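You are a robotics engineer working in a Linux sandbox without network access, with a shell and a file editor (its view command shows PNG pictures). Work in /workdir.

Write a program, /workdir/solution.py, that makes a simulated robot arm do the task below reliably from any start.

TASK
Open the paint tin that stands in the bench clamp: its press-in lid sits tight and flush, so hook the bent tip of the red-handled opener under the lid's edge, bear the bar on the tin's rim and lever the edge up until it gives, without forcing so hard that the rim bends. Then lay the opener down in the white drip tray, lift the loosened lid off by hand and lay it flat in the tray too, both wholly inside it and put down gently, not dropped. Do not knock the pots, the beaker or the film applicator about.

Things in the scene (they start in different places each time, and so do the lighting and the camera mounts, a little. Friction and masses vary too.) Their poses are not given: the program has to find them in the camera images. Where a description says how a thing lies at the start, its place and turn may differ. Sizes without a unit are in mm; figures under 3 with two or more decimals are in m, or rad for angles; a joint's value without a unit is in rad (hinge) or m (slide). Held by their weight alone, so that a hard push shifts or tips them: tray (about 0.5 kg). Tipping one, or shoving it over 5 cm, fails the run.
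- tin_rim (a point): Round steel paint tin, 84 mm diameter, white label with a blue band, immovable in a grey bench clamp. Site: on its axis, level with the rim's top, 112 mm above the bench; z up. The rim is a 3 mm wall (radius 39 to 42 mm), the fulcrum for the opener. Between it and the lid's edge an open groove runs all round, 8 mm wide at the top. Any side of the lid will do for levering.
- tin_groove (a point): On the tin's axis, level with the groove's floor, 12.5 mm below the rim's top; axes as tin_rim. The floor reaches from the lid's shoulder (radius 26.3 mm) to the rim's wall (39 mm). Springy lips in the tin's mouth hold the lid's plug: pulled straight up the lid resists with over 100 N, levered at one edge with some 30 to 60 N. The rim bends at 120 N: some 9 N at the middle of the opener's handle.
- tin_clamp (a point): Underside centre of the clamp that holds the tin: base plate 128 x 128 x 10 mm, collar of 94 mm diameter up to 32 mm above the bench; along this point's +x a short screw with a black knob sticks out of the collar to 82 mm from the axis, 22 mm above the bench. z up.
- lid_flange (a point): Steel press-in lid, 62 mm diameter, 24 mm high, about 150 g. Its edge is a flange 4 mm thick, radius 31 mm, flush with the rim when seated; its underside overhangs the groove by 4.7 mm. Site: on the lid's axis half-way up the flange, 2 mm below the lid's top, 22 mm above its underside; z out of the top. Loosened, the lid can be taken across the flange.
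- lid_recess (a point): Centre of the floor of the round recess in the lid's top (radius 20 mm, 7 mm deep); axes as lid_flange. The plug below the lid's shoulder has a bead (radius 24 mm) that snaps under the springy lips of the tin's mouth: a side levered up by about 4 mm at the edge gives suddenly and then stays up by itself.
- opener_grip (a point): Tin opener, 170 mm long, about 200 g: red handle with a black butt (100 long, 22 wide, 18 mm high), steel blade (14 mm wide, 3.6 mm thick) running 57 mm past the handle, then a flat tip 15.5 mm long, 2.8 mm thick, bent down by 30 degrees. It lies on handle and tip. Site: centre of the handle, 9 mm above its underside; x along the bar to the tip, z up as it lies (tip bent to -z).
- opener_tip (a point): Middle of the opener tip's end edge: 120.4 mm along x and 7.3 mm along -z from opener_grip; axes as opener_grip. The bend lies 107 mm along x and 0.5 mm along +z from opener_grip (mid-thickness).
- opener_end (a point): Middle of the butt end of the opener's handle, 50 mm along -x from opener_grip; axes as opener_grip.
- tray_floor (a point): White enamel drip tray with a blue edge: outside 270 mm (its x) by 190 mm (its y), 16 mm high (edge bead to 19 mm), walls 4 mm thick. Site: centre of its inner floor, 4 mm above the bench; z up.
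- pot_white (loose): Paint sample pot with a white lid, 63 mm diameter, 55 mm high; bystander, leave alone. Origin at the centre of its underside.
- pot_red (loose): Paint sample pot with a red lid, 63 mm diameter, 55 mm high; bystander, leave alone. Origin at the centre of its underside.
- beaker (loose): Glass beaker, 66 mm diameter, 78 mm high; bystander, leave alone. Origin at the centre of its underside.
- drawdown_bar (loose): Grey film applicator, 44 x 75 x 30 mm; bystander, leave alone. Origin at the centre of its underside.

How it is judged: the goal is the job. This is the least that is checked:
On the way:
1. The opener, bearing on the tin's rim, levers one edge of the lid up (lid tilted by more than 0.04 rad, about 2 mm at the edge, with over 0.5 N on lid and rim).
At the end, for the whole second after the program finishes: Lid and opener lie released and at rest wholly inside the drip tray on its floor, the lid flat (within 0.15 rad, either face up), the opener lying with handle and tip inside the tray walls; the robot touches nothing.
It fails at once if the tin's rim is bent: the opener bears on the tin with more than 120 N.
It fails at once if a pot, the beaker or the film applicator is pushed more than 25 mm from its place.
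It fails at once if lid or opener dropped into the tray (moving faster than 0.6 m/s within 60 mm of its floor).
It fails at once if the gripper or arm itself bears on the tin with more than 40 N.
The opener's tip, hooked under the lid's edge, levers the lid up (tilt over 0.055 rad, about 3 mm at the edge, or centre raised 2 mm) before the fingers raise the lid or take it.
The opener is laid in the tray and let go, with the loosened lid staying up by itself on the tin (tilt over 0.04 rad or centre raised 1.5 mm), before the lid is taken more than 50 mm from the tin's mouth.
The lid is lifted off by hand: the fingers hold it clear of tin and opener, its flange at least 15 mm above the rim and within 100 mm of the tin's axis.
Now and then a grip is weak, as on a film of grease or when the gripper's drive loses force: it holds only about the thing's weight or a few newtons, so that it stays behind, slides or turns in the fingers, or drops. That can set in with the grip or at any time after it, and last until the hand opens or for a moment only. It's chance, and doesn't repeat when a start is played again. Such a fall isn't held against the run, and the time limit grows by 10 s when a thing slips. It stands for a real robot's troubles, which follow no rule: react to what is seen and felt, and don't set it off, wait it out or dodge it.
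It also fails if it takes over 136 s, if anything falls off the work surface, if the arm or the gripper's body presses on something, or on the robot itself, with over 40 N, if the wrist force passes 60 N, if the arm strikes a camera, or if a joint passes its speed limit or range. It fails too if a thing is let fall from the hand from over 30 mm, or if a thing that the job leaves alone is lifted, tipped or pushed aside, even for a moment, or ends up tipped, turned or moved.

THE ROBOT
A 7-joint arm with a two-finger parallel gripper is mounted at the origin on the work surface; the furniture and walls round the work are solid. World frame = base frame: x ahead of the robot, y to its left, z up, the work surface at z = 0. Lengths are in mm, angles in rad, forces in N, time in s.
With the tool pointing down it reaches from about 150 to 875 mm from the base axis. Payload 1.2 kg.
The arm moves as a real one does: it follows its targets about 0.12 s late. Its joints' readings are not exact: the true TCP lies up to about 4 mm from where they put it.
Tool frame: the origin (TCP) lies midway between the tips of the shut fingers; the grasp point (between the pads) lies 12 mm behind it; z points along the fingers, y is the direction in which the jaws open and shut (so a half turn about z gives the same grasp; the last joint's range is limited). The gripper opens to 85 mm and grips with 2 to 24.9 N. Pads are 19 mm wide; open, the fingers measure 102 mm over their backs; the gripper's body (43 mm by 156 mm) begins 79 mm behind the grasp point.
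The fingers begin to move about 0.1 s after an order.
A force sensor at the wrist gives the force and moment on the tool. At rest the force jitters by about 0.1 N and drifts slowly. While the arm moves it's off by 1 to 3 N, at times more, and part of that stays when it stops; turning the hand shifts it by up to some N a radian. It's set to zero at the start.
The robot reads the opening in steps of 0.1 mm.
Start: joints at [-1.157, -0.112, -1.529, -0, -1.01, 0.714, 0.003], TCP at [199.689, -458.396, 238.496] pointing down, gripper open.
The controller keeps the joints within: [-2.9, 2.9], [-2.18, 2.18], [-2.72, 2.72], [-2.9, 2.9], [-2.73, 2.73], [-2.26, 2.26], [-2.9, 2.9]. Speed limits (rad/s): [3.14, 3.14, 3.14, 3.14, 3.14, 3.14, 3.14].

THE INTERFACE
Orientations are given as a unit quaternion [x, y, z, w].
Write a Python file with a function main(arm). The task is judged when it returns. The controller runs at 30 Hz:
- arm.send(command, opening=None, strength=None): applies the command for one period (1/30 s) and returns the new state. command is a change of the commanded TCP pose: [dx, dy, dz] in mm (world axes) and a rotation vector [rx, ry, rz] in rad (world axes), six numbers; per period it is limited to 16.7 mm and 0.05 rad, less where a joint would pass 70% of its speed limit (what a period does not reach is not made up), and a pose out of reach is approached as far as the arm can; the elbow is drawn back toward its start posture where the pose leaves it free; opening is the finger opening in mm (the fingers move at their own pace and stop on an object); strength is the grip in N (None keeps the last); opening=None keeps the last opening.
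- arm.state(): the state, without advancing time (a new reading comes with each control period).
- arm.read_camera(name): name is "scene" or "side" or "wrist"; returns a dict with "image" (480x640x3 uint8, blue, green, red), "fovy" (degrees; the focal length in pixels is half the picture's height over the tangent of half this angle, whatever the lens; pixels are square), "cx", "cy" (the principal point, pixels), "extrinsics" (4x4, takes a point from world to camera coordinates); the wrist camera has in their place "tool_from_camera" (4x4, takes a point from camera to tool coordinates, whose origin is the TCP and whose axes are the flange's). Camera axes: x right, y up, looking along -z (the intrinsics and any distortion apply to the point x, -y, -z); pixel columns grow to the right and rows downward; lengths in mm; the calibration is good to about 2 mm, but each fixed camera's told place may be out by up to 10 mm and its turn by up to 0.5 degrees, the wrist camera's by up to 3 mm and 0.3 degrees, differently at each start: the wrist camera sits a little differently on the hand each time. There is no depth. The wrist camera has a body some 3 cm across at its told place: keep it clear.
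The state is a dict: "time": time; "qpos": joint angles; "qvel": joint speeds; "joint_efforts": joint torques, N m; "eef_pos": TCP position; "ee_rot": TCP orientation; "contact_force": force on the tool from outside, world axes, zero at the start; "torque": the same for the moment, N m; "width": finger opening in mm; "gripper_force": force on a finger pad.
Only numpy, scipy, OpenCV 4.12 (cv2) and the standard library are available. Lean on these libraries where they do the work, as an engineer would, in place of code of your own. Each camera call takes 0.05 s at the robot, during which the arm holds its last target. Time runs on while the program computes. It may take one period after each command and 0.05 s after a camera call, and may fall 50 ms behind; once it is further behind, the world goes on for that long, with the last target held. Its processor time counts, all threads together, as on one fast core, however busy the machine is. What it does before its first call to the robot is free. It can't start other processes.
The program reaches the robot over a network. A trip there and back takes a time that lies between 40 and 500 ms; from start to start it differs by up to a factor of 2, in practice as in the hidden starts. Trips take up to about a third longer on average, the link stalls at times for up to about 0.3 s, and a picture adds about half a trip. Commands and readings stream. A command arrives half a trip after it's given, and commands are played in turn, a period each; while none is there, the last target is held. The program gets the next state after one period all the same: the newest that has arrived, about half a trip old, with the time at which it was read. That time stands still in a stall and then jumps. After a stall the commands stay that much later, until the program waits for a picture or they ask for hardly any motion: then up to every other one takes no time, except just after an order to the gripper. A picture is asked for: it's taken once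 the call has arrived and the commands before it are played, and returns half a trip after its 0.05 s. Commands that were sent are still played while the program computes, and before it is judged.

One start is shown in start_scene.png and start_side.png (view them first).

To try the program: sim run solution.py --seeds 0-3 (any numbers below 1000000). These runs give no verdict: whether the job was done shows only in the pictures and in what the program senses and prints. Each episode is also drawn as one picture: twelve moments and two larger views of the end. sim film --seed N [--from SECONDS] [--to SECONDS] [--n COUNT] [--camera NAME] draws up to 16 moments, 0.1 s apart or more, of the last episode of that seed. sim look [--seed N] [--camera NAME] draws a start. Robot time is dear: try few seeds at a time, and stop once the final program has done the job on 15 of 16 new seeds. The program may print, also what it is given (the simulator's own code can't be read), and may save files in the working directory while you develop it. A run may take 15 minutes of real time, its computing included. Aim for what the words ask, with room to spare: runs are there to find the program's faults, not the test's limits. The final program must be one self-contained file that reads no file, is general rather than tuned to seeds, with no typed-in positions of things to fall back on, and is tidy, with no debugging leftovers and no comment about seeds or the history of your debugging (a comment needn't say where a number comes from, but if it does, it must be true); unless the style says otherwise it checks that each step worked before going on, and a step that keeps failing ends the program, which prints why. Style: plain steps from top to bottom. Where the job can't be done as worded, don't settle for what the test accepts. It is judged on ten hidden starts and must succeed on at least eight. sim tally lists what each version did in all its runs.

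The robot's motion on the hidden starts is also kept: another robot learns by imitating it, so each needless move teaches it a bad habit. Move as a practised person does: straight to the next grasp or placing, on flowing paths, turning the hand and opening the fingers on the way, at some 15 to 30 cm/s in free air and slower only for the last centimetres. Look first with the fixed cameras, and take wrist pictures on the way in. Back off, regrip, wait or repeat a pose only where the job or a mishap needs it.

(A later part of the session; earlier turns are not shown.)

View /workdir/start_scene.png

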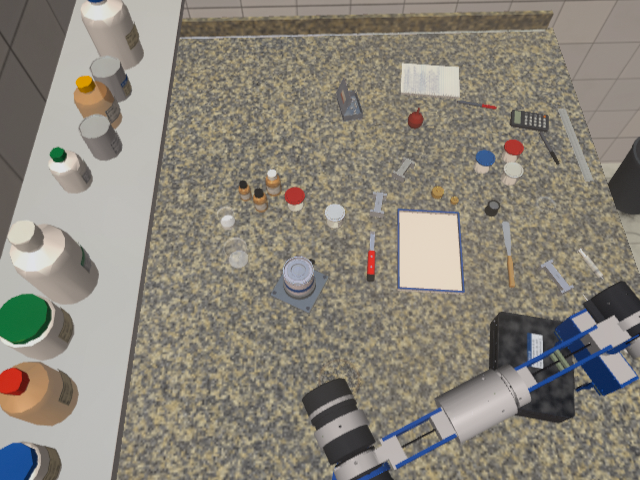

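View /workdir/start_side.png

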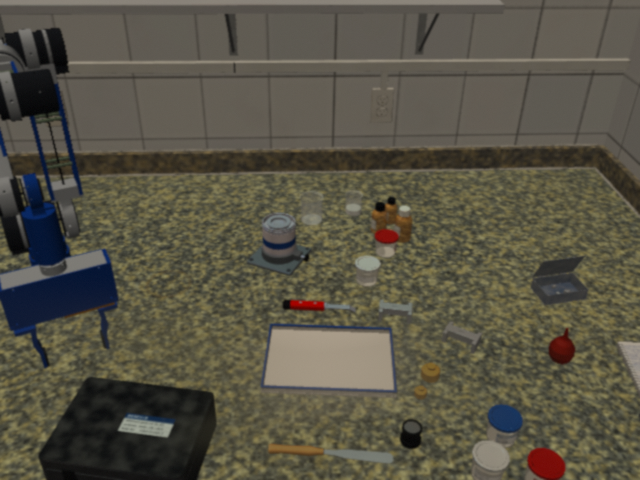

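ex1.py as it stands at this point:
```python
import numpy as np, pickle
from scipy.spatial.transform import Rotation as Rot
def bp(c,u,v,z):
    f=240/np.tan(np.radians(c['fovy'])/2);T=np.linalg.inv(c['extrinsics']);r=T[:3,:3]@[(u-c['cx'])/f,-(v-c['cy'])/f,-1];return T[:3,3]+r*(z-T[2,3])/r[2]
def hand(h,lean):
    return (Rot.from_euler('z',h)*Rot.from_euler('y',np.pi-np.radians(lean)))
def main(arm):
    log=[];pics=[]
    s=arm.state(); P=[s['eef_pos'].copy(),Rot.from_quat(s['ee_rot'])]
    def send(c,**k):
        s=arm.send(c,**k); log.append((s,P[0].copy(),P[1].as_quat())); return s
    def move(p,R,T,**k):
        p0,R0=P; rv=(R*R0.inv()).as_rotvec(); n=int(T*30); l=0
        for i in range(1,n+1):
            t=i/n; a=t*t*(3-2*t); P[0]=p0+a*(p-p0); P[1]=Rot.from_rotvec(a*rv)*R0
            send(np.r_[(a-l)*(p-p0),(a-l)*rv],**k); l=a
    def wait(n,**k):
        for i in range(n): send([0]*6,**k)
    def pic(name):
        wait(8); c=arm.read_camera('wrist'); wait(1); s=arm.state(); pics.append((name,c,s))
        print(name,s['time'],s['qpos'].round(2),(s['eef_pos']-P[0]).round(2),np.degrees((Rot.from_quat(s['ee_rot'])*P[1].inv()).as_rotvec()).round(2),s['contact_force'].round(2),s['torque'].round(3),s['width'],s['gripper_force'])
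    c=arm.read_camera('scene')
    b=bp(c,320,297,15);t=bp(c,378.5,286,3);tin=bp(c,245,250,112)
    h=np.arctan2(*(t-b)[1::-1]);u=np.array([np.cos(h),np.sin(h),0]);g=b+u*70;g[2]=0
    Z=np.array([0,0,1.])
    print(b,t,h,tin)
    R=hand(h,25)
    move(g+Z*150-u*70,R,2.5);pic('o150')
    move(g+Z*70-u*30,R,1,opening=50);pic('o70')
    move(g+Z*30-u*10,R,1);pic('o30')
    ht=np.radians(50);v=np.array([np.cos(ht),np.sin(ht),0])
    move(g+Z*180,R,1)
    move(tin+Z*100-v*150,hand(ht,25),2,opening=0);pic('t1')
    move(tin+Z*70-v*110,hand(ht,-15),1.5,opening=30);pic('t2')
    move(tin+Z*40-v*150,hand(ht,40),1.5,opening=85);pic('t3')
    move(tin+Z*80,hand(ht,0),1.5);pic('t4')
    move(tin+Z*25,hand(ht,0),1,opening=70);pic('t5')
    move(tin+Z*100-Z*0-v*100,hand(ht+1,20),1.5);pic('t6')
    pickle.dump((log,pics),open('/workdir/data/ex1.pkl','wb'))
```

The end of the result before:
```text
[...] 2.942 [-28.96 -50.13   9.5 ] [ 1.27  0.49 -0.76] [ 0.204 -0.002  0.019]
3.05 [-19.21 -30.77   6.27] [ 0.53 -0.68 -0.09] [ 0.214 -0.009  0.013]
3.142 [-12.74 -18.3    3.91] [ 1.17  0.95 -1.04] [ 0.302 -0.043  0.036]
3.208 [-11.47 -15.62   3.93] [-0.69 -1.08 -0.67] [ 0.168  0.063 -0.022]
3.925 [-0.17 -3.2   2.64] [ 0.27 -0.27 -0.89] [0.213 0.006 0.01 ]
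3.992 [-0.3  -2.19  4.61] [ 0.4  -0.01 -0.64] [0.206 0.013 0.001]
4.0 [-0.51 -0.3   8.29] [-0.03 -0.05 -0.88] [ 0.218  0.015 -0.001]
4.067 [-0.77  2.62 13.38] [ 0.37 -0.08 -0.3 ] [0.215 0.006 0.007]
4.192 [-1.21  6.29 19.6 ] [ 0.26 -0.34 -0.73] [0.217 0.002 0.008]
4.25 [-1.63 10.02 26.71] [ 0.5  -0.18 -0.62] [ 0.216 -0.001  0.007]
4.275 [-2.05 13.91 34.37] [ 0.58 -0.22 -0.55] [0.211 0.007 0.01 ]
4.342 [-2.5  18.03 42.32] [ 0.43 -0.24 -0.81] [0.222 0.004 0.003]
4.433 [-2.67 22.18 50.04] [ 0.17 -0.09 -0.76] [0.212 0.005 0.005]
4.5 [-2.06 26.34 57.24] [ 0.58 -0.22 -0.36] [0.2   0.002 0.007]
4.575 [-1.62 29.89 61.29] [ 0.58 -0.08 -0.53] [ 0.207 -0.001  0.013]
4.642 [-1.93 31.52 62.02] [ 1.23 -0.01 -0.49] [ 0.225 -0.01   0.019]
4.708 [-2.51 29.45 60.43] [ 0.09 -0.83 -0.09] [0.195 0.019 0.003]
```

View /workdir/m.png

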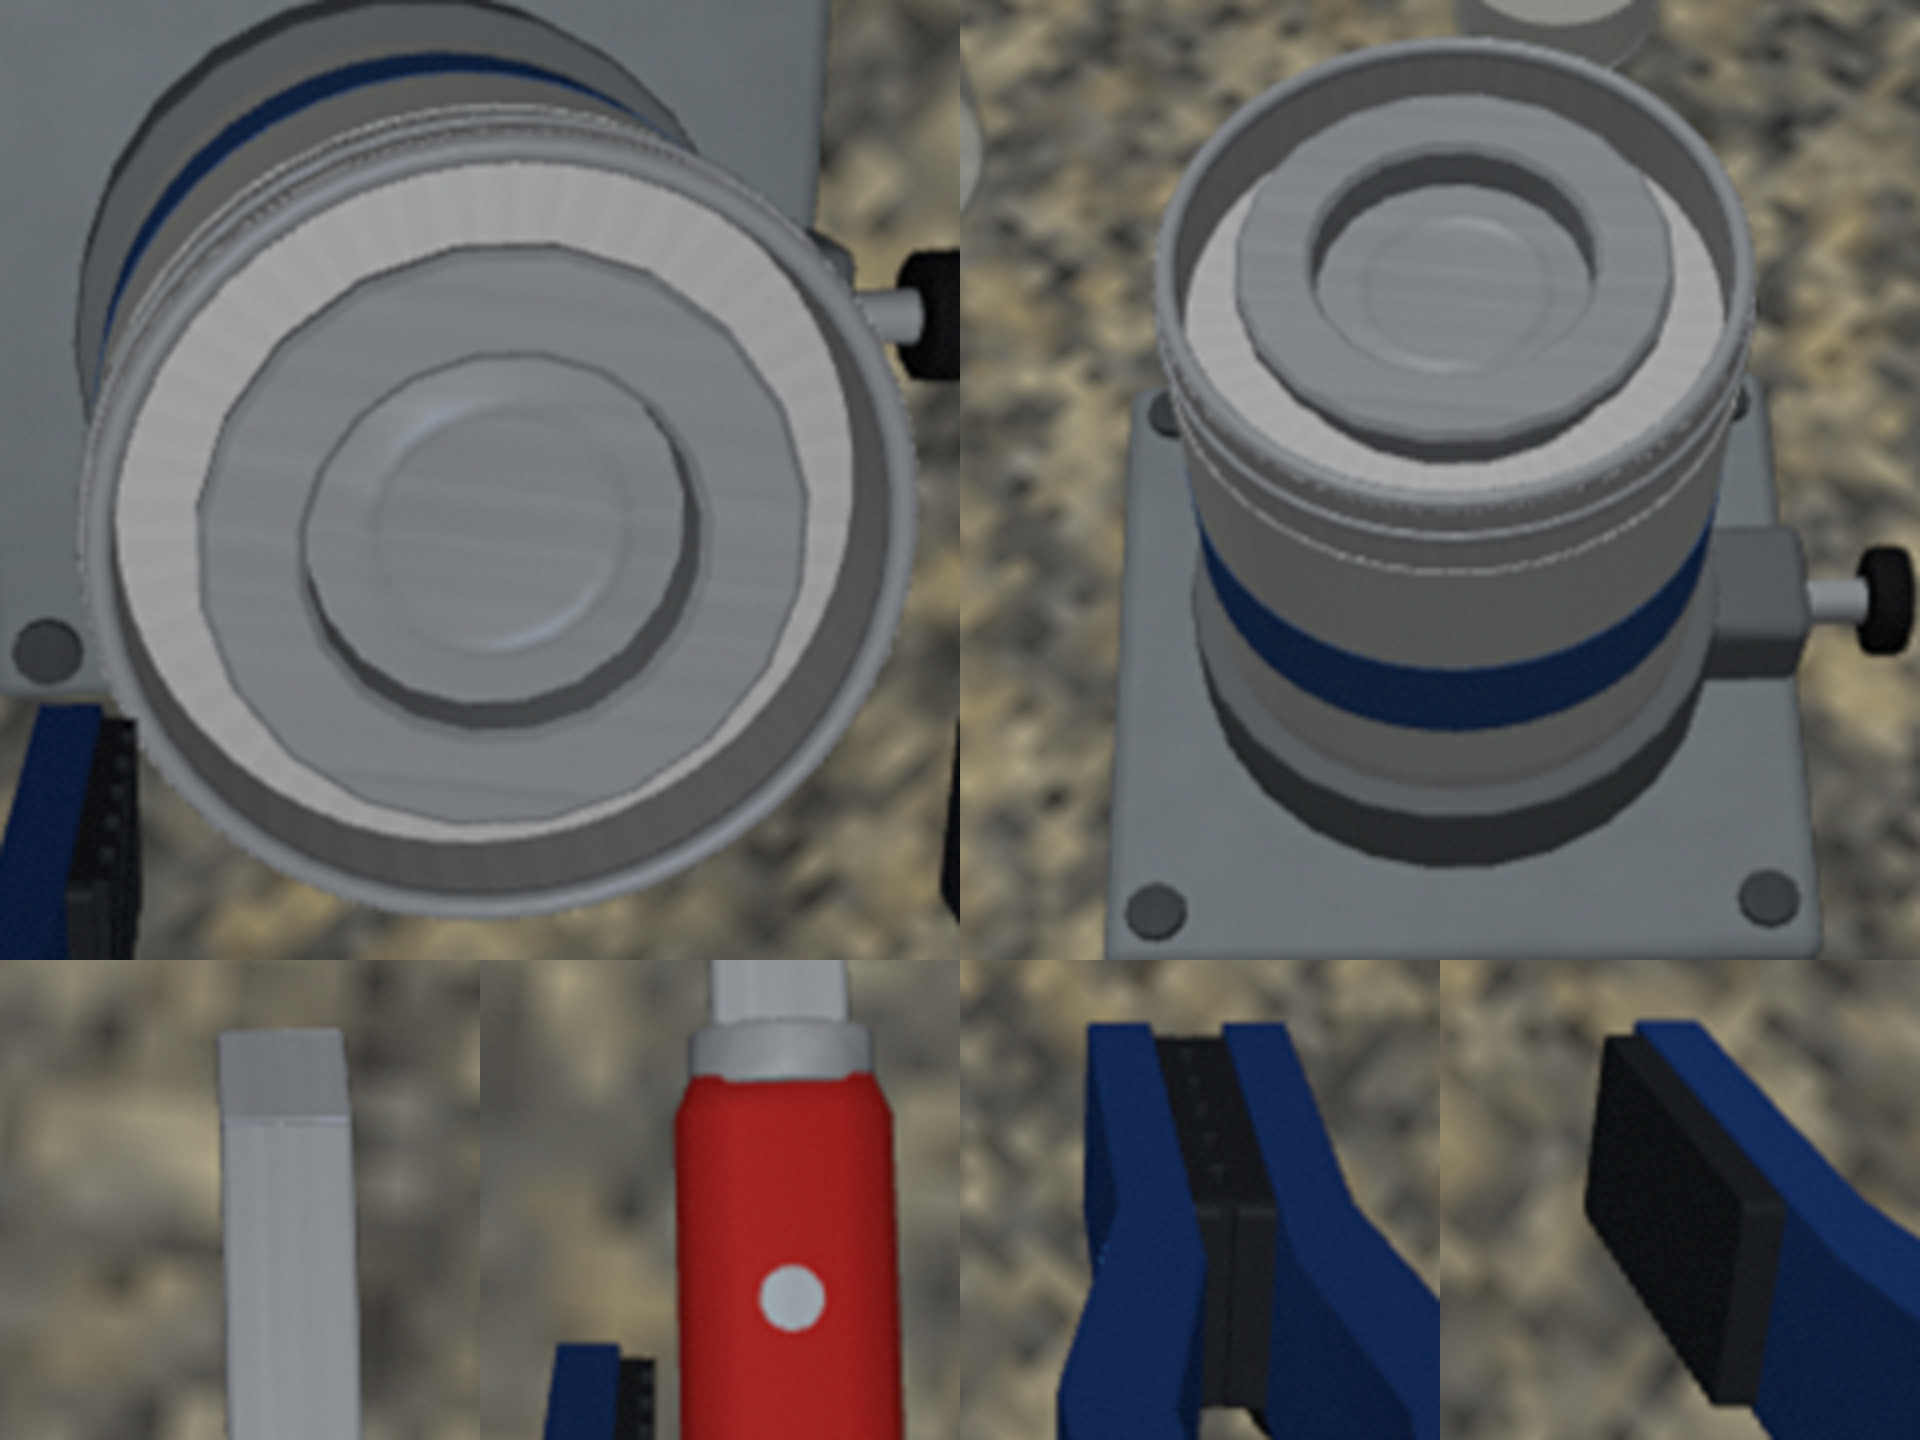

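```bash
cd /workdir; cat > ba.py <<'E'
import numpy as np,pickle,cv2
from scipy.spatial.transform import Rotation as Rot
from scipy.optimize import least_squares
np.set_printoptions(precision=2,suppress=True,linewidth=160)
log,pics=pickle.load(open('data/ex1.pkl','rb'))
def blob(i,u,v,dark,r=16):
    im=pics[i][1]['image'].astype(float)[...,1]
    x0,y0=int(u-r),int(v-r);w=im[y0:y0+2*r+1,x0:x0+2*r+1]
    yy,xx=np.mgrid[:2*r+1,:2*r+1];d=np.hypot(xx-r,yy-r)
    c=np.median(w[d<2.5]); R=RR[i]
    b=np.median(w[(d>R+1.5)&(d<R+3)])
    m=np.clip(((w-b)/(c-b)-.2)/.6,0,1)*(d<R+2.5)
    return x0+(m*xx).sum()/m.sum(),y0+(m*yy).sum()/m.sum()
RR={0:5,1:7,2:8,3:7,4:9.5,5:7.5,6:8,7:9.5,8:7}
obs=[(0,0,327,210),(0,1,328,263),(1,0,334,261),(1,1,336,335),(2,0,338,304),(2,1,341,397),
(3,2,251,182),(3,3,388,180),(4,2,220,46),(4,3,405,46),(5,2,249,228),(5,3,402,225),(6,2,262,271),(6,4,257,118),(6,5,417,117),(7,2,252,303),(7,4,244,124),(7,5,435,123),(8,2,434,304),(8,4,354,187),(8,5,469,110)]
O=[(i,k,*blob(i,u,v,0)) for i,k,u,v in obs]
L=[206.5,367.2,229.2,229.2,134.3,150.6,150.6]
def fk(q):
    r=Rot.identity();p=np.zeros(3)
    for a,s,l,x in zip('zyyzyyz',[1,1,-1,1,-1,1,1],L,q): r=r*Rot.from_euler(a,s*x);p=p+r.apply([0,0,l])
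    return p,r
c=pics[0][1];f=240/np.tan(np.radians(c['fovy'])/2);T=c['tool_from_camera']
def cam(x,i):
    s=pics[i][2];p0,r0=fk(s['qpos']);p,r=fk(s['qpos']+x[6:13]); p=p-p0+s['eef_pos']
    return p+r.apply(T[:3,3]+x[:3]), r*Rot.from_rotvec(x[3:6])*Rot.from_matrix(T[:3,:3])
def proj(x,i,P):
    p,r=cam(x,i);q=r.inv().apply(P-p);a=np.stack([q[...,0],-q[...,1]],-1)/-q[...,2:]
    a=a*(1+x[13]*(a**2).sum(-1,keepdims=True));return a*f+[c['cx'],c['cy']]
def res(x):
    P=x[14:].reshape(-1,3)
    return np.r_[np.concatenate([proj(x,i,P[k])-[u,v] for i,k,u,v in O])/.3,x[:3]/2,x[3:6]/.003,x[6:13]/.003,x[13]/.1,(P[2:,2]-P[2:,2].mean())/.1]
x0=np.r_[np.zeros(14),480,0,18,480,30,18,520,240,10,600,180,10,590,330,10,670,260,10]
o=least_squares(res,x0);x=o.x
if __name__=='__main__':
  print(x[:3],x[3:6]*57.3,x[6:13]*57.3,x[13]);P=x[14:].reshape(-1,3);print(P);print(o.fun[:2*len(O)].reshape(-1,2).T*.3)
  print([np.linalg.norm(P[a]-P[b]) for a,b in[(0,1),(2,3),(2,4),(4,5),(3,5)]],P[2:].mean(0))
  for i in range(9): print(pics[i][2]['qvel'])
E
python3 ba.py
```

```text
[-13.58  49.5   37.76] [17.89  5.67  6.63] [ -0.01  21.01 -22.02  13.9    6.63  -8.41   6.15] -0.6695530388586095
[[ 106.2   -18.72 -300.96]
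 [ 142.04   14.39 -277.32]
 [ 331.7   290.07 -225.87]
 [ 347.79  214.49 -224.75]
 [ 380.99  326.21 -230.55]
 [ 417.09  300.81 -214.72]]
[[-10.7  -13.32   0.32   0.77   7.23   8.79   8.74   8.32   5.84  -0.43   1.33  -9.87  14.6   -4.45 -30.82  25.91  -7.64   4.64 -69.88  63.7   11.59]
 [  1.39   0.01   2.79   5.83  -3.62  -5.84  -9.59   5.1   -0.99   3.29   7.34  -4.66  -2.2   25.31   4.25   1.29   7.77 -25.69 -57.88 -20.6   73.34]]
[np.float64(54.21136700392555), np.float64(77.28636814645905), np.float64(61.29882522708234), np.float64(46.888140873478015), np.float64(111.15141241450335)] [ 369.39  282.9  -223.97]
[-0.01  0.   -0.   -0.   -0.   -0.    0.  ]
[ 0.01  0.    0.    0.   -0.   -0.   -0.  ]
[ 0.01  0.   -0.   -0.    0.   -0.    0.  ]
[ 0.    0.01  0.    0.01 -0.   -0.01 -0.  ]
[-0.01 -0.    0.    0.   -0.    0.   -0.  ]
[ 0.01  0.   -0.    0.01  0.   -0.01  0.  ]
[-0.01  0.   -0.   -0.   -0.   -0.   -0.  ]
[ 0.  0. -0.  0. -0.  0.  0.]
[ 0.01 -0.    0.01  0.01  0.    0.01  0.  ]
```

```bash
cd /workdir; sed -i 's/(8,2,434,304),(8,4,354,187),(8,5,469,110)/(8,3,434,304),(8,2,354,187),(8,4,469,110)/' ba.py; python3 ba.py | head -12
```

```text
[-2.05 -0.01 -0.1 ] [-0.5   0.12 -0.16] [ 0.   -0.05  0.73  0.33 -0.19  0.22 -0.15] -0.04406415431279651
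[[492.05  -1.13  27.23]
 [487.53  32.06  27.5 ]
 [525.77 268.02  22.15]
 [600.81 190.83  22.26]
 [603.1  343.17  22.28]
 [677.54 266.02  22.21]]
[[ 0.19  0.38 -0.28 -0.26  0.11 -0.01  1.82  1.73 -0.84  0.06 -0.58 -0.92 -1.39 -2.25 -2.03  1.42  1.25  1.72 -0.6   0.48 -0.1 ]
 [ 0.48  0.41 -0.74 -0.67  0.32  0.3   0.79  1.02  0.38 -0.54 -0.78 -0.42 -0.38 -0.58 -0.61  0.61  0.03  0.53 -0.5  -0.68  1.15]]
[np.float64(33.49583702821191), np.float64(107.65760710526705), np.float64(107.82700140543575), np.float64(107.2047945012887), np.float64(107.42969097443336)] [601.8  267.01  22.23]
[-0.01  0.   -0.   -0.   -0.   -0.    0.  ]
[ 0.01  0.    0.    0.   -0.   -0.   -0.  ]
```

```bash
cd /workdir; cat >> ba.py <<'E'
  for i in (3,6):
    t=pics[i][2]['time']
    for l in log:
      if t-1.1<l[0]['time']<t+.2: print(round(l[0]['time'],3),l[0]['eef_pos']-l[1],l[0]['qpos'].round(4).tolist(),l[0]['contact_force'])
  from itertools import product
  ims=[cv2.resize(pics[i][1]['image'][int(v)-15:int(v)+15,int(u)-15:int(u)+15],None,fx=8,fy=8,interpolation=cv2.INTER_NEAREST) for i,k,u,v in O]
  for im,(i,k,u,v) in zip(ims,O): cv2.circle(im,(int((u-int(u)+15.5)*8),int((v-int(v)+15.5)*8)),int(RR[i]*8),(0,255,0),1)
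  cv2.imwrite('m.png',np.vstack([np.hstack(ims[i:i+7]) for i in (0,7,14)]))
E
python3 ba.py | tail -n +20
```

View /workdir/m.png

```text
10.5 [ -8.43 -43.41  -5.62] [0.3037, -0.4891, -1.9558, -0.1337, -0.9545, 0.3068, 0.3062] [-1.45 -1.05  0.44]
10.533 [ -8.4  -41.26  -5.75] [0.2871, -0.4904, -1.9557, -0.105, -0.9525, 0.303, 0.2367] [-1.12 -1.02  0.11]
10.567 [ -8.78 -39.09  -6.38] [0.2699, -0.4907, -1.9558, -0.0755, -0.951, 0.3008, 0.1664] [-1.77 -1.4  -0.29]
10.608 [ -9.64 -36.1   -7.2 ] [0.2478, -0.4904, -1.9554, -0.038, -0.9501, 0.3, 0.0777] [-1.78 -1.83 -1.14]
10.642 [ -9.92 -33.66  -7.13] [0.2302, -0.489, -1.9537, -0.0083, -0.9497, 0.3002, 0.0069] [-2.12 -2.6  -1.02]
10.675 [ -9.17 -30.86  -6.38] [0.2129, -0.4864, -1.951, 0.0209, -0.9477, 0.3009, -0.0628] [-1.59 -1.41  0.31]
10.708 [ -8.57 -28.05  -5.48] [0.1961, -0.4828, -1.9473, 0.0491, -0.9463, 0.3034, -0.1284] [-1.66 -1.73  0.11]
10.742 [ -8.24 -25.42  -4.74] [0.1799, -0.4783, -1.9432, 0.076, -0.9456, 0.3074, -0.1929] [-1.61 -1.91 -0.25]
10.775 [ -7.87 -23.05  -4.12] [0.1643, -0.4731, -1.9389, 0.1015, -0.945, 0.3121, -0.2533] [-2.75 -1.85 -0.26]
10.808 [ -7.4  -21.03  -3.51] [0.1495, -0.4672, -1.9343, 0.1251, -0.9444, 0.3175, -0.3108] [-2.51 -1.96 -0.48]
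10.833 [ -6.95 -19.96  -3.09] [0.1391, -0.4626, -1.9307, 0.1407, -0.9441, 0.3218, -0.3515] [-2.38 -1.45 -0.91]
10.867 [ -6.26 -19.46  -2.72] [0.1268, -0.4562, -1.9257, 0.1573, -0.9436, 0.3278, -0.4028] [-2.45 -2.44 -0.86]
10.9 [ -5.74 -18.24  -2.21] [0.1139, -0.4496, -1.9208, 0.1765, -0.9434, 0.3341, -0.4493] [-1.72 -0.94 -0.33]
10.933 [ -5.22 -16.62  -1.77] [0.1044, -0.443, -1.9159, 0.1925, -0.9429, 0.3402, -0.49] [-1.56 -2.42 -1.04]
10.975 [ -5.09 -13.69  -1.19] [0.0946, -0.4351, -1.9099, 0.212, -0.9429, 0.348, -0.5392] [-1.93 -1.87 -0.47]
11.592 [-1.32 -2.35  1.96] [0.0632, -0.3999, -1.8846, 0.2802, -0.9377, 0.3776, -0.7092] [-2.16 -1.66 -0.49]
11.65 [-1.12 -2.25  2.03] [0.0632, -0.3995, -1.8845, 0.2806, -0.9375, 0.3771, -0.7092] [-2.07 -1.61 -0.5 ]
11.683 [-1.1  -2.32  2.21] [0.0632, -0.3994, -1.8844, 0.2807, -0.9374, 0.3769, -0.7092] [-1.96 -1.76 -0.45]
11.717 [-1.18 -2.47  2.45] [0.0632, -0.3993, -1.8843, 0.2809, -0.9373, 0.3767, -0.7092] [-2.17 -1.82 -0.74]
11.758 [-1.34 -2.71  2.75] [0.0631, -0.3992, -1.8843, 0.281, -0.9372, 0.3765, -0.7092] [-2.07 -1.76 -0.65]
17.858 [-36.03 -42.91 -12.64] [0.303, -0.0805, -1.6568, 0.1017, -0.8501, 0.4603, -0.4618] [-1.65 -1.24 -0.79]
17.892 [-33.63 -39.87 -11.63] [0.3179, -0.0552, -1.6269, 0.0857, -0.8508, 0.4814, -0.4445] [-1.61 -0.71 -0.39]
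17.917 [-31.83 -37.35 -10.85] [0.3284, -0.0364, -1.6047, 0.075, -0.8514, 0.4973, -0.4327] [-1.74 -1.18 -0.38]
17.95 [-29.23 -33.06  -9.64] [0.3414, -0.0117, -1.5753, 0.0632, -0.852, 0.5184, -0.4183] [-2.23 -0.81  0.41]
17.983 [-26.63 -28.66  -8.43] [0.3537, 0.0125, -1.5466, 0.0523, -0.8527, 0.5394, -0.4045] [-3.28 -0.68 -0.2 ]
18.017 [-23.99 -24.9   -7.35] [0.366, 0.0361, -1.5184, 0.0398, -0.8535, 0.5601, -0.3921] [-3.03 -1.39 -0.81]
18.058 [-20.94 -20.14  -6.06] [0.3804, 0.0646, -1.4844, 0.0259, -0.8543, 0.5854, -0.3786] [-2.33 -1.88 -0.43]
18.092 [-18.69 -16.33  -5.07] [0.3912, 0.0863, -1.4584, 0.0158, -0.8548, 0.6049, -0.3686] [-2.69 -2.21  0.15]
18.125 [-16.66 -12.56  -4.16] [0.4014, 0.107, -1.4335, 0.0067, -0.8553, 0.6237, -0.3597] [-2.24 -1.89 -0.51]
18.158 [-14.84  -8.84  -3.3 ] [0.4104, 0.1265, -1.41, -0.0007, -0.8557, 0.6416, -0.3526] [-2.78 -1.15 -0.68]
18.175 [-13.82  -7.45  -2.9 ] [0.4141, 0.1358, -1.3987, -0.0044, -0.8559, 0.6502, -0.3495] [-2.42 -1.52 -0.8 ]
18.175 [-13.82  -7.45  -2.9 ] [0.4141, 0.1358, -1.3987, -0.0044, -0.8559, 0.6502, -0.3495] [-2.42 -1.52 -0.8 ]
18.933 [-0.95 -1.5   2.36] [0.4426, 0.2328, -1.2785, -0.0493, -0.8583, 0.7464, -0.3193] [-2.03 -1.9  -0.39]
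18.95 [-0.94 -1.6   2.53] [0.4425, 0.2328, -1.2785, -0.0493, -0.8584, 0.7464, -0.3193] [-2.08 -1.86 -0.34]
18.983 [-0.82 -1.75  3.03] [0.4422, 0.2329, -1.2785, -0.0494, -0.8583, 0.7464, -0.3193] [-2.03 -2.07 -0.31]
19.017 [-0.69 -1.85  3.87] [0.4421, 0.2329, -1.2784, -0.0495, -0.8583, 0.7462, -0.3193] [-2.09 -2.21 -0.26]
19.05 [-0.6  -1.95  5.  ] [0.4419, 0.233, -1.2784, -0.0495, -0.8583, 0.7461, -0.3192] [-1.89 -2.14 -0.13]
19.108 [-0.48 -2.09  6.38] [0.4417, 0.233, -1.2783, -0.0496, -0.8583, 0.7459, -0.3193] [-2.05 -2.18 -0.03]
```

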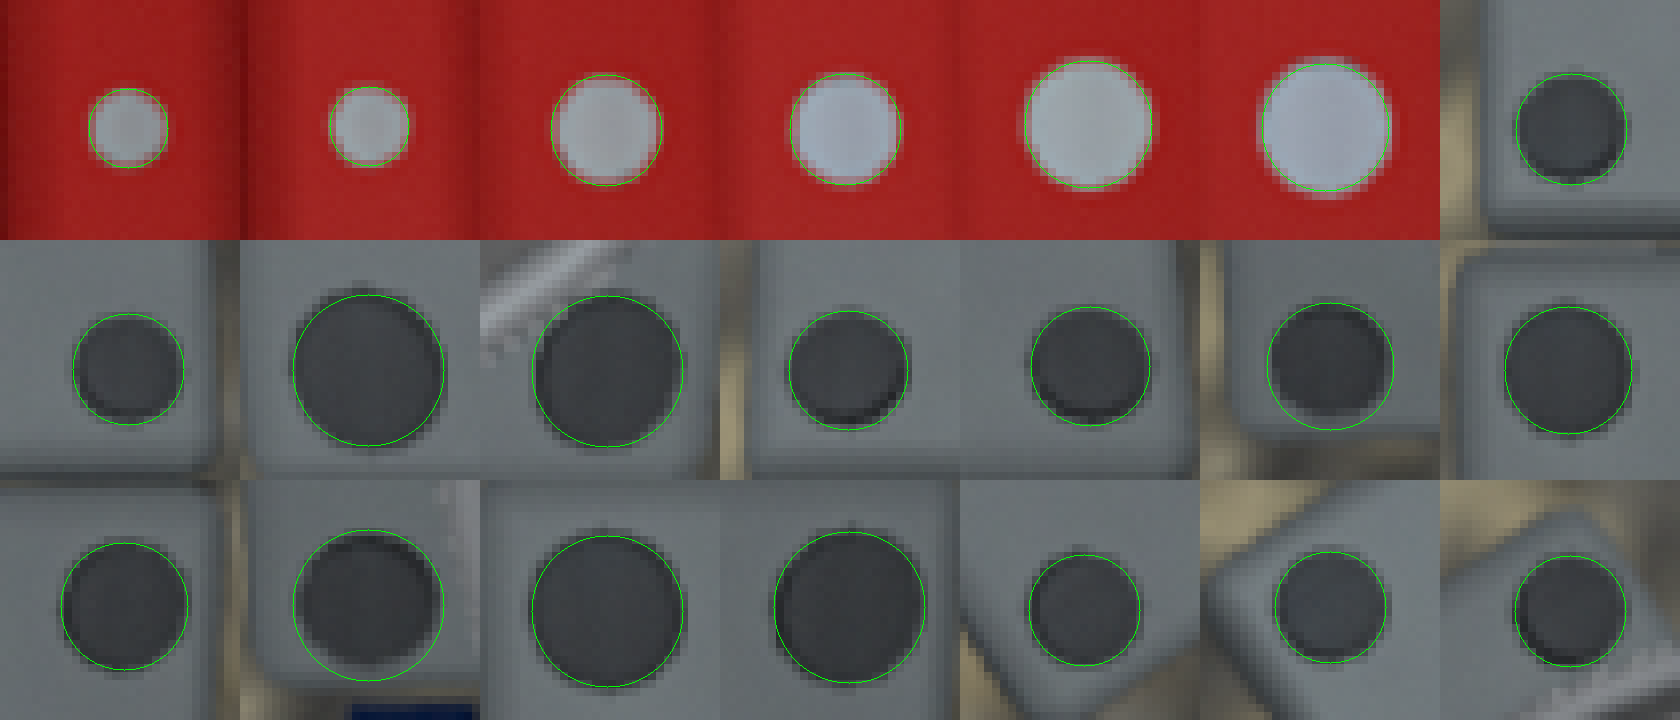

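```bash
cd /workdir; cat > ba2.py <<'E'
from ba import *
def sgn(i):
    t=pics[i][2]['time'];Q=np.array([l[0]['qpos'] for l in log if l[0]['time']<=t]);b=np.zeros(7)
    for d in np.diff(Q,axis=0): b=np.clip(b+d/.002,-1,1)
    return b
S=[sgn(i) for i in range(9)]
def cam2(x,i):
    s=pics[i][2];p0,r0=fk(s['qpos']);p,r=fk(s['qpos']+x[6:13]+x[17:24]*S[i]+x[24]*s['joint_efforts']); p=p-p0+s['eef_pos']
    return p+r.apply(T[:3,3]+x[:3]), r*Rot.from_rotvec(x[3:6])*Rot.from_matrix(T[:3,:3])
def proj2(x,i,P):
    p,r=cam2(x,i);q=r.inv().apply(P-p);a=np.stack([q[...,0],-q[...,1]],-1)/-q[...,2:]
    a=a*(1+x[13]*(a**2).sum(-1,keepdims=True));return a*f*(1+x[14])+[c['cx']+x[15],c['cy']+x[16]]
def run(k,ff,bl,sag):
  def res2(x):
    P=x[25:].reshape(-1,3)
    return np.r_[np.concatenate([proj2(x,i,P[k])-[u,v] for i,k,u,v in O])/.3,x[:3]/2,x[3:6]/.003,x[6:13]/.003,x[13]/k,x[14]/ff,x[15:17]/(ff*200),x[17:24]/bl,x[24]/sag,(P[2:,2]-P[2:,2].mean())/.1,(P[2:,2].mean()-11.5)/.5,(P[:2,2]-18.2)/.3]
  o=least_squares(res2,np.r_[np.zeros(25),x[14:]],x_scale='jac');y=o.x
  print('---',k,ff,bl,sag,round(o.cost,1));print(y[:3],y[3:6]*57.3,y[6:13]*57.3,'k',y[13].round(3),'f',y[14].round(4),y[15:17],y[17:24]*1e3,y[24]*1e3);P=y[25:].reshape(-1,3);print(o.fun[:2*len(O)].reshape(-1,2).T*.3)
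  print(np.array([np.linalg.norm(P[a]-P[b]) for a,b in[(0,1),(2,3),(2,4),(4,5),(3,5)]]),P[2:].mean(0))
  return y
e=1e-7
if __name__=='__main__':
  for a in [(e,e,e,e),(e,e,.002,e),(.1,e,.002,e),(.1,.01,e,e),(.1,.01,.002,e),(.1,e,.002,.0003)]: run(*a)
E
python3 ba2.py
```

```text
--- 1e-07 1e-07 1e-07 1e-07 253.3
[-3.84  1.73 -2.24] [-0.26  0.31 -0.17] [ 0.    0.73  0.31  0.42  0.09  0.2  -0.18] k -0.0 f 0.0 [-0. -0.] [ 0. -0. -0. -0.  0.  0. -0.] -2.222002354411572e-06
[[ 0.45  0.61 -0.26 -0.26 -0.06 -0.15  2.05  1.6  -1.42  0.61 -0.03 -1.24 -1.64 -2.39 -2.33  1.49  1.47  1.96 -0.87  0.14  0.27]
 [ 0.67  0.62 -0.66 -0.66  0.14  0.18  1.11  1.05 -0.25 -0.28 -0.18 -0.84 -0.49 -0.4  -0.57  0.34  0.23  0.5  -0.61 -0.24  0.72]]
[ 33.68 107.41 107.62 106.26 107.52] [597.97 267.2   12.52]
--- 1e-07 1e-07 0.002 1e-07 65.2
[ 0.78 -3.17 -3.31] [-0.73 -0.51 -0.14] [-0.    0.23 -0.28  0.42 -0.39  0.19 -0.11] k -0.0 f -0.0 [0. 0.] [ 2.48 -0.93 -0.97 -2.9  -0.17 -0.47 -1.16] -5.77198291337216e-07
[[ 0.14 -0.04 -0.17 -0.06  0.05  0.07 -0.    0.25 -0.09  0.11 -0.37 -0.15 -0.51 -1.14 -0.87  0.93  0.72  0.74 -0.45 -0.19  0.74]
 [-0.02 -0.22  0.37  0.29 -0.28 -0.11  0.2  -0.26 -0.25  0.11  0.49 -0.27 -0.22  0.07 -0.31 -0.28  0.41  0.27  0.03  0.04 -0.1 ]]
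[ 33.45 106.88 107.55 106.38 107.91] [590.41 264.19  11.7 ]
--- 0.1 1e-07 0.002 1e-07 59.2
[ 1.59 -3.43 -1.06] [-0.77 -0.48 -0.13] [-0.    0.26 -0.21  0.42 -0.34  0.18 -0.1 ] k -0.045 f -0.0 [0. 0.] [ 2.04 -1.23 -1.6  -2.94 -0.04 -1.23 -1.25] -6.075937352192753e-07
[[ 0.12 -0.02 -0.14 -0.01  0.04  0.02 -0.12  0.32  0.2  -0.21 -0.45 -0.01 -0.6  -1.19 -0.74  0.93  0.76  0.63 -0.23  0.01  0.41]
 [-0.14 -0.15  0.17  0.18 -0.05 -0.06  0.14 -0.28 -0.15  0.15  0.45 -0.22 -0.08 -0.14 -0.4  -0.21  0.3   0.34  0.1  -0.22  0.13]]
[ 33.33 106.67 107.41 106.3  107.76] [591.34 264.08  11.76]
--- 0.1 0.01 1e-07 1e-07 227.9
[-3.95  1.4  -2.73] [-0.31 -0.05 -0.15] [-0.    0.72  0.42  0.39  0.09  0.2  -0.15] k -0.06 f 0.0155 [-0.24 -3.2 ] [ 0. -0. -0. -0.  0.  0. -0.] -2.117060031602684e-06
[[ 0.49  0.7  -0.23 -0.21 -0.1  -0.24  1.66  1.78 -0.64 -0.16 -0.46 -0.9  -1.75 -2.39 -2.23  1.5   1.57  1.88 -0.43  0.43 -0.25]
 [ 0.23  0.49 -0.64 -0.42  0.39  0.05  0.7   0.74 -0.13 -0.23 -0.04 -0.56 -0.43 -0.7  -0.73  0.62  0.12  0.63 -0.35 -0.58  0.91]]
[ 33.58 107.04 107.33 106.1  107.28] [599.   266.75  12.46]
--- 0.1 0.01 0.002 1e-07 47.2
[ 2.78 -4.72  1.83] [-0.41 -0.28 -0.21] [-0.    0.25 -0.17  0.36 -0.36  0.21 -0.17] k -0.041 f -0.0122 [4.77 2.33] [ 2.38 -1.76 -1.83 -3.12 -0.23 -1.13 -1.2 ] -5.108308950066966e-07
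[[ 0.12 -0.05 -0.01  0.12 -0.06 -0.07 -0.06  0.23  0.01 -0.06 -0.42  0.06 -0.33 -1.   -0.53  0.84  0.5   0.45 -0.25 -0.01  0.42]
 [-0.02 -0.16  0.23  0.18 -0.17 -0.05  0.21 -0.27 -0.22  0.27  0.45 -0.29 -0.03 -0.11 -0.34 -0.22  0.23  0.29 -0.1  -0.21  0.29]]
[ 33.41 107.08 107.77 106.78 108.12] [591.82 263.56  11.7 ]
--- 0.1 1e-07 0.002 0.0003 39.6
[ 2.32 -3.51 -0.29] [-0.6  -0.4  -0.11] [ 0.   -0.34  0.11  0.31 -0.26  0.12 -0.08] k -0.052 f -0.0 [0. 0.] [ 1.74 -0.15 -0.22 -2.41  0.27 -1.89 -0.8 ] -0.6429729727347903
[[ 0.15  0.05 -0.43 -0.32  0.26  0.23  0.23  0.12  0.05 -0.09 -0.16 -0.22 -0.46 -0.78 -0.53  0.61  0.51  0.45  0.02 -0.15  0.25]
 [-0.1  -0.1   0.08  0.1  -0.   -0.03  0.09 -0.23 -0.11  0.21  0.27 -0.21 -0.08 -0.16 -0.31 -0.06  0.25  0.27  0.27 -0.37  0.08]]
[ 33.15 106.04 106.35 104.95 106.6 ] [590.35 261.19  11.28]
```

```bash
cd /workdir; python3 - <<'E'
s=open('ex1.py').read()
a=s.index("    R=hand(h,25)")
s=s[:a]+'''    ht=np.radians(24)
    X=np.array([np.cos(ht),np.sin(ht),0]);Y=np.cross(Z,X)
    p=tin+Z*70-X*20;R=hand(ht,0)
    move(p,R,3.2);pic('a');pic('a2')
    for d in (Y,-Y,X,-X,Z,-Z):
        move(p+d*20,R,.5);move(p,R,.6);pic('b');pic('b2')
    move(p-X*130,hand(ht,35),1.5);wait(10);pic('c')
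    move(p+X*80,hand(ht,-20),1.7);wait(10);pic('c')
    move(p-Y*80,hand(ht+1.2,10),1.7);wait(10);pic('c')
    move(p+Y*80,hand(ht-1.2,10),3.2);wait(10);pic('c')
    pickle.dump((log,pics),open('/workdir/data/ex2.pkl','wb'))
'''
open('ex2.py','w').write(s)
E
sim run ex2.py --seeds 0 >/dev/null; cat > an2.py <<'E'
import ba,pickle,numpy as np,cv2
from ba import *
log,pics=pickle.load(open('data/ex2.pkl','rb'));ba.pics=pics
P=o.x[14:].reshape(-1,3)[2:]
x0=o.x.copy()
for i in range(len(pics)):
    ba.RR[i]=8;out=[]
    for p in P:
        uv=proj(x0,i,p)
        if not(20<uv[0]<620 and 20<uv[1]<460): out.append([np.nan]*2);continue
        b=uv
        for _ in range(4): b=blob(i,round(b[0]),round(b[1]),0)if np.isfinite(b[0]) else b
        out.append(uv-b)
    print(pics[i][0],pics[i][2]['eef_pos'],np.array(out).ravel())
cv2.imwrite('m.png',np.hstack([pics[i][1]['image'] for i in (0,14,15,16,17)]))
E
python3 an2.py
```

View /workdir/m.png

```text
a [572.89 248.07 184.37] [ 2.9  -1.74 -0.41  0.74  1.77  0.4   1.4   1.13]
a2 [573.04 247.89 184.28] [ 3.08 -2.64 -0.61  0.04  2.04 -0.28  1.79  0.48]
b [572.22 249.41 184.24] [-0.23  0.73  2.67 -7.45   nan   nan -1.63 -1.11]
b2 [572.63 248.85 184.21] [ 3.07 -2.57 -0.12  0.03  2.07 -0.34  1.85  0.44]
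b [574.1  246.72 184.83] [-1.2  -1.83  3.87  0.73 -3.34  0.35 -4.11  0.14]
b2 [573.68 246.61 184.25] [ 2.21 -0.43  0.7  -0.19  1.95 -0.77  1.87 -0.17]
b [572.96 248.01 184.28] [ 2.99 -2.44 -0.4   0.22  1.97  0.01  1.72  0.75]
b2 [572.98 248.08 184.27] [ 3.01 -2.67 -0.33  0.15  2.06 -0.29  1.81  0.48]
b [572.8  247.81 184.34] [ 3.12 -2.36 -0.39  0.17  2.08 -0.29  1.8   0.52]
b2 [573.04 247.92 184.31] [ 3.03 -2.71 -0.51  0.16  2.02 -0.21  1.75  0.52]
b [573.08 247.94 184.77] [ 2.9  -2.46  0.51  0.2   1.82 -0.63  2.16 -0.05]
b2 [573.08 247.93 184.31] [ 2.99 -2.58 -0.51  0.18  2.02 -0.22  1.75  0.52]
b [573.04 247.93 183.88] [ 3.09 -2.7  -0.36 -0.12  2.08 -0.53  1.82  0.25]
b2 [573.05 247.93 184.32] [ 3.04 -2.65 -0.51  0.1   2.04 -0.23  1.76  0.46]
c [454.31 194.88 184.34] [ 1.25 -3.46  1.28 -3.44  2.65 -1.12   nan   nan]
c [645.45 284.11 184.04] [-1.04  0.68  4.97  2.86  2.86  1.09  3.83  2.05]
c [604.88 174.75 184.47] [-0.15 -2.44  0.09 -1.83   nan   nan -0.04 -2.54]
c [540.52 320.88 184.29] [ 2.96 -2.35  0.74 -2.14  1.05 -2.47  1.61 -2.17]
/workdir/ba.py:12: RuntimeWarning: divide by zero encountered in divide
  m=np.clip(((w-b)/(c-b)-.2)/.6,0,1)*(d<R+2.5)
/workdir/ba.py:12: RuntimeWarning: invalid value encountered in divide
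  m=np.clip(((w-b)/(c-b)-.2)/.6,0,1)*(d<R+2.5)
```

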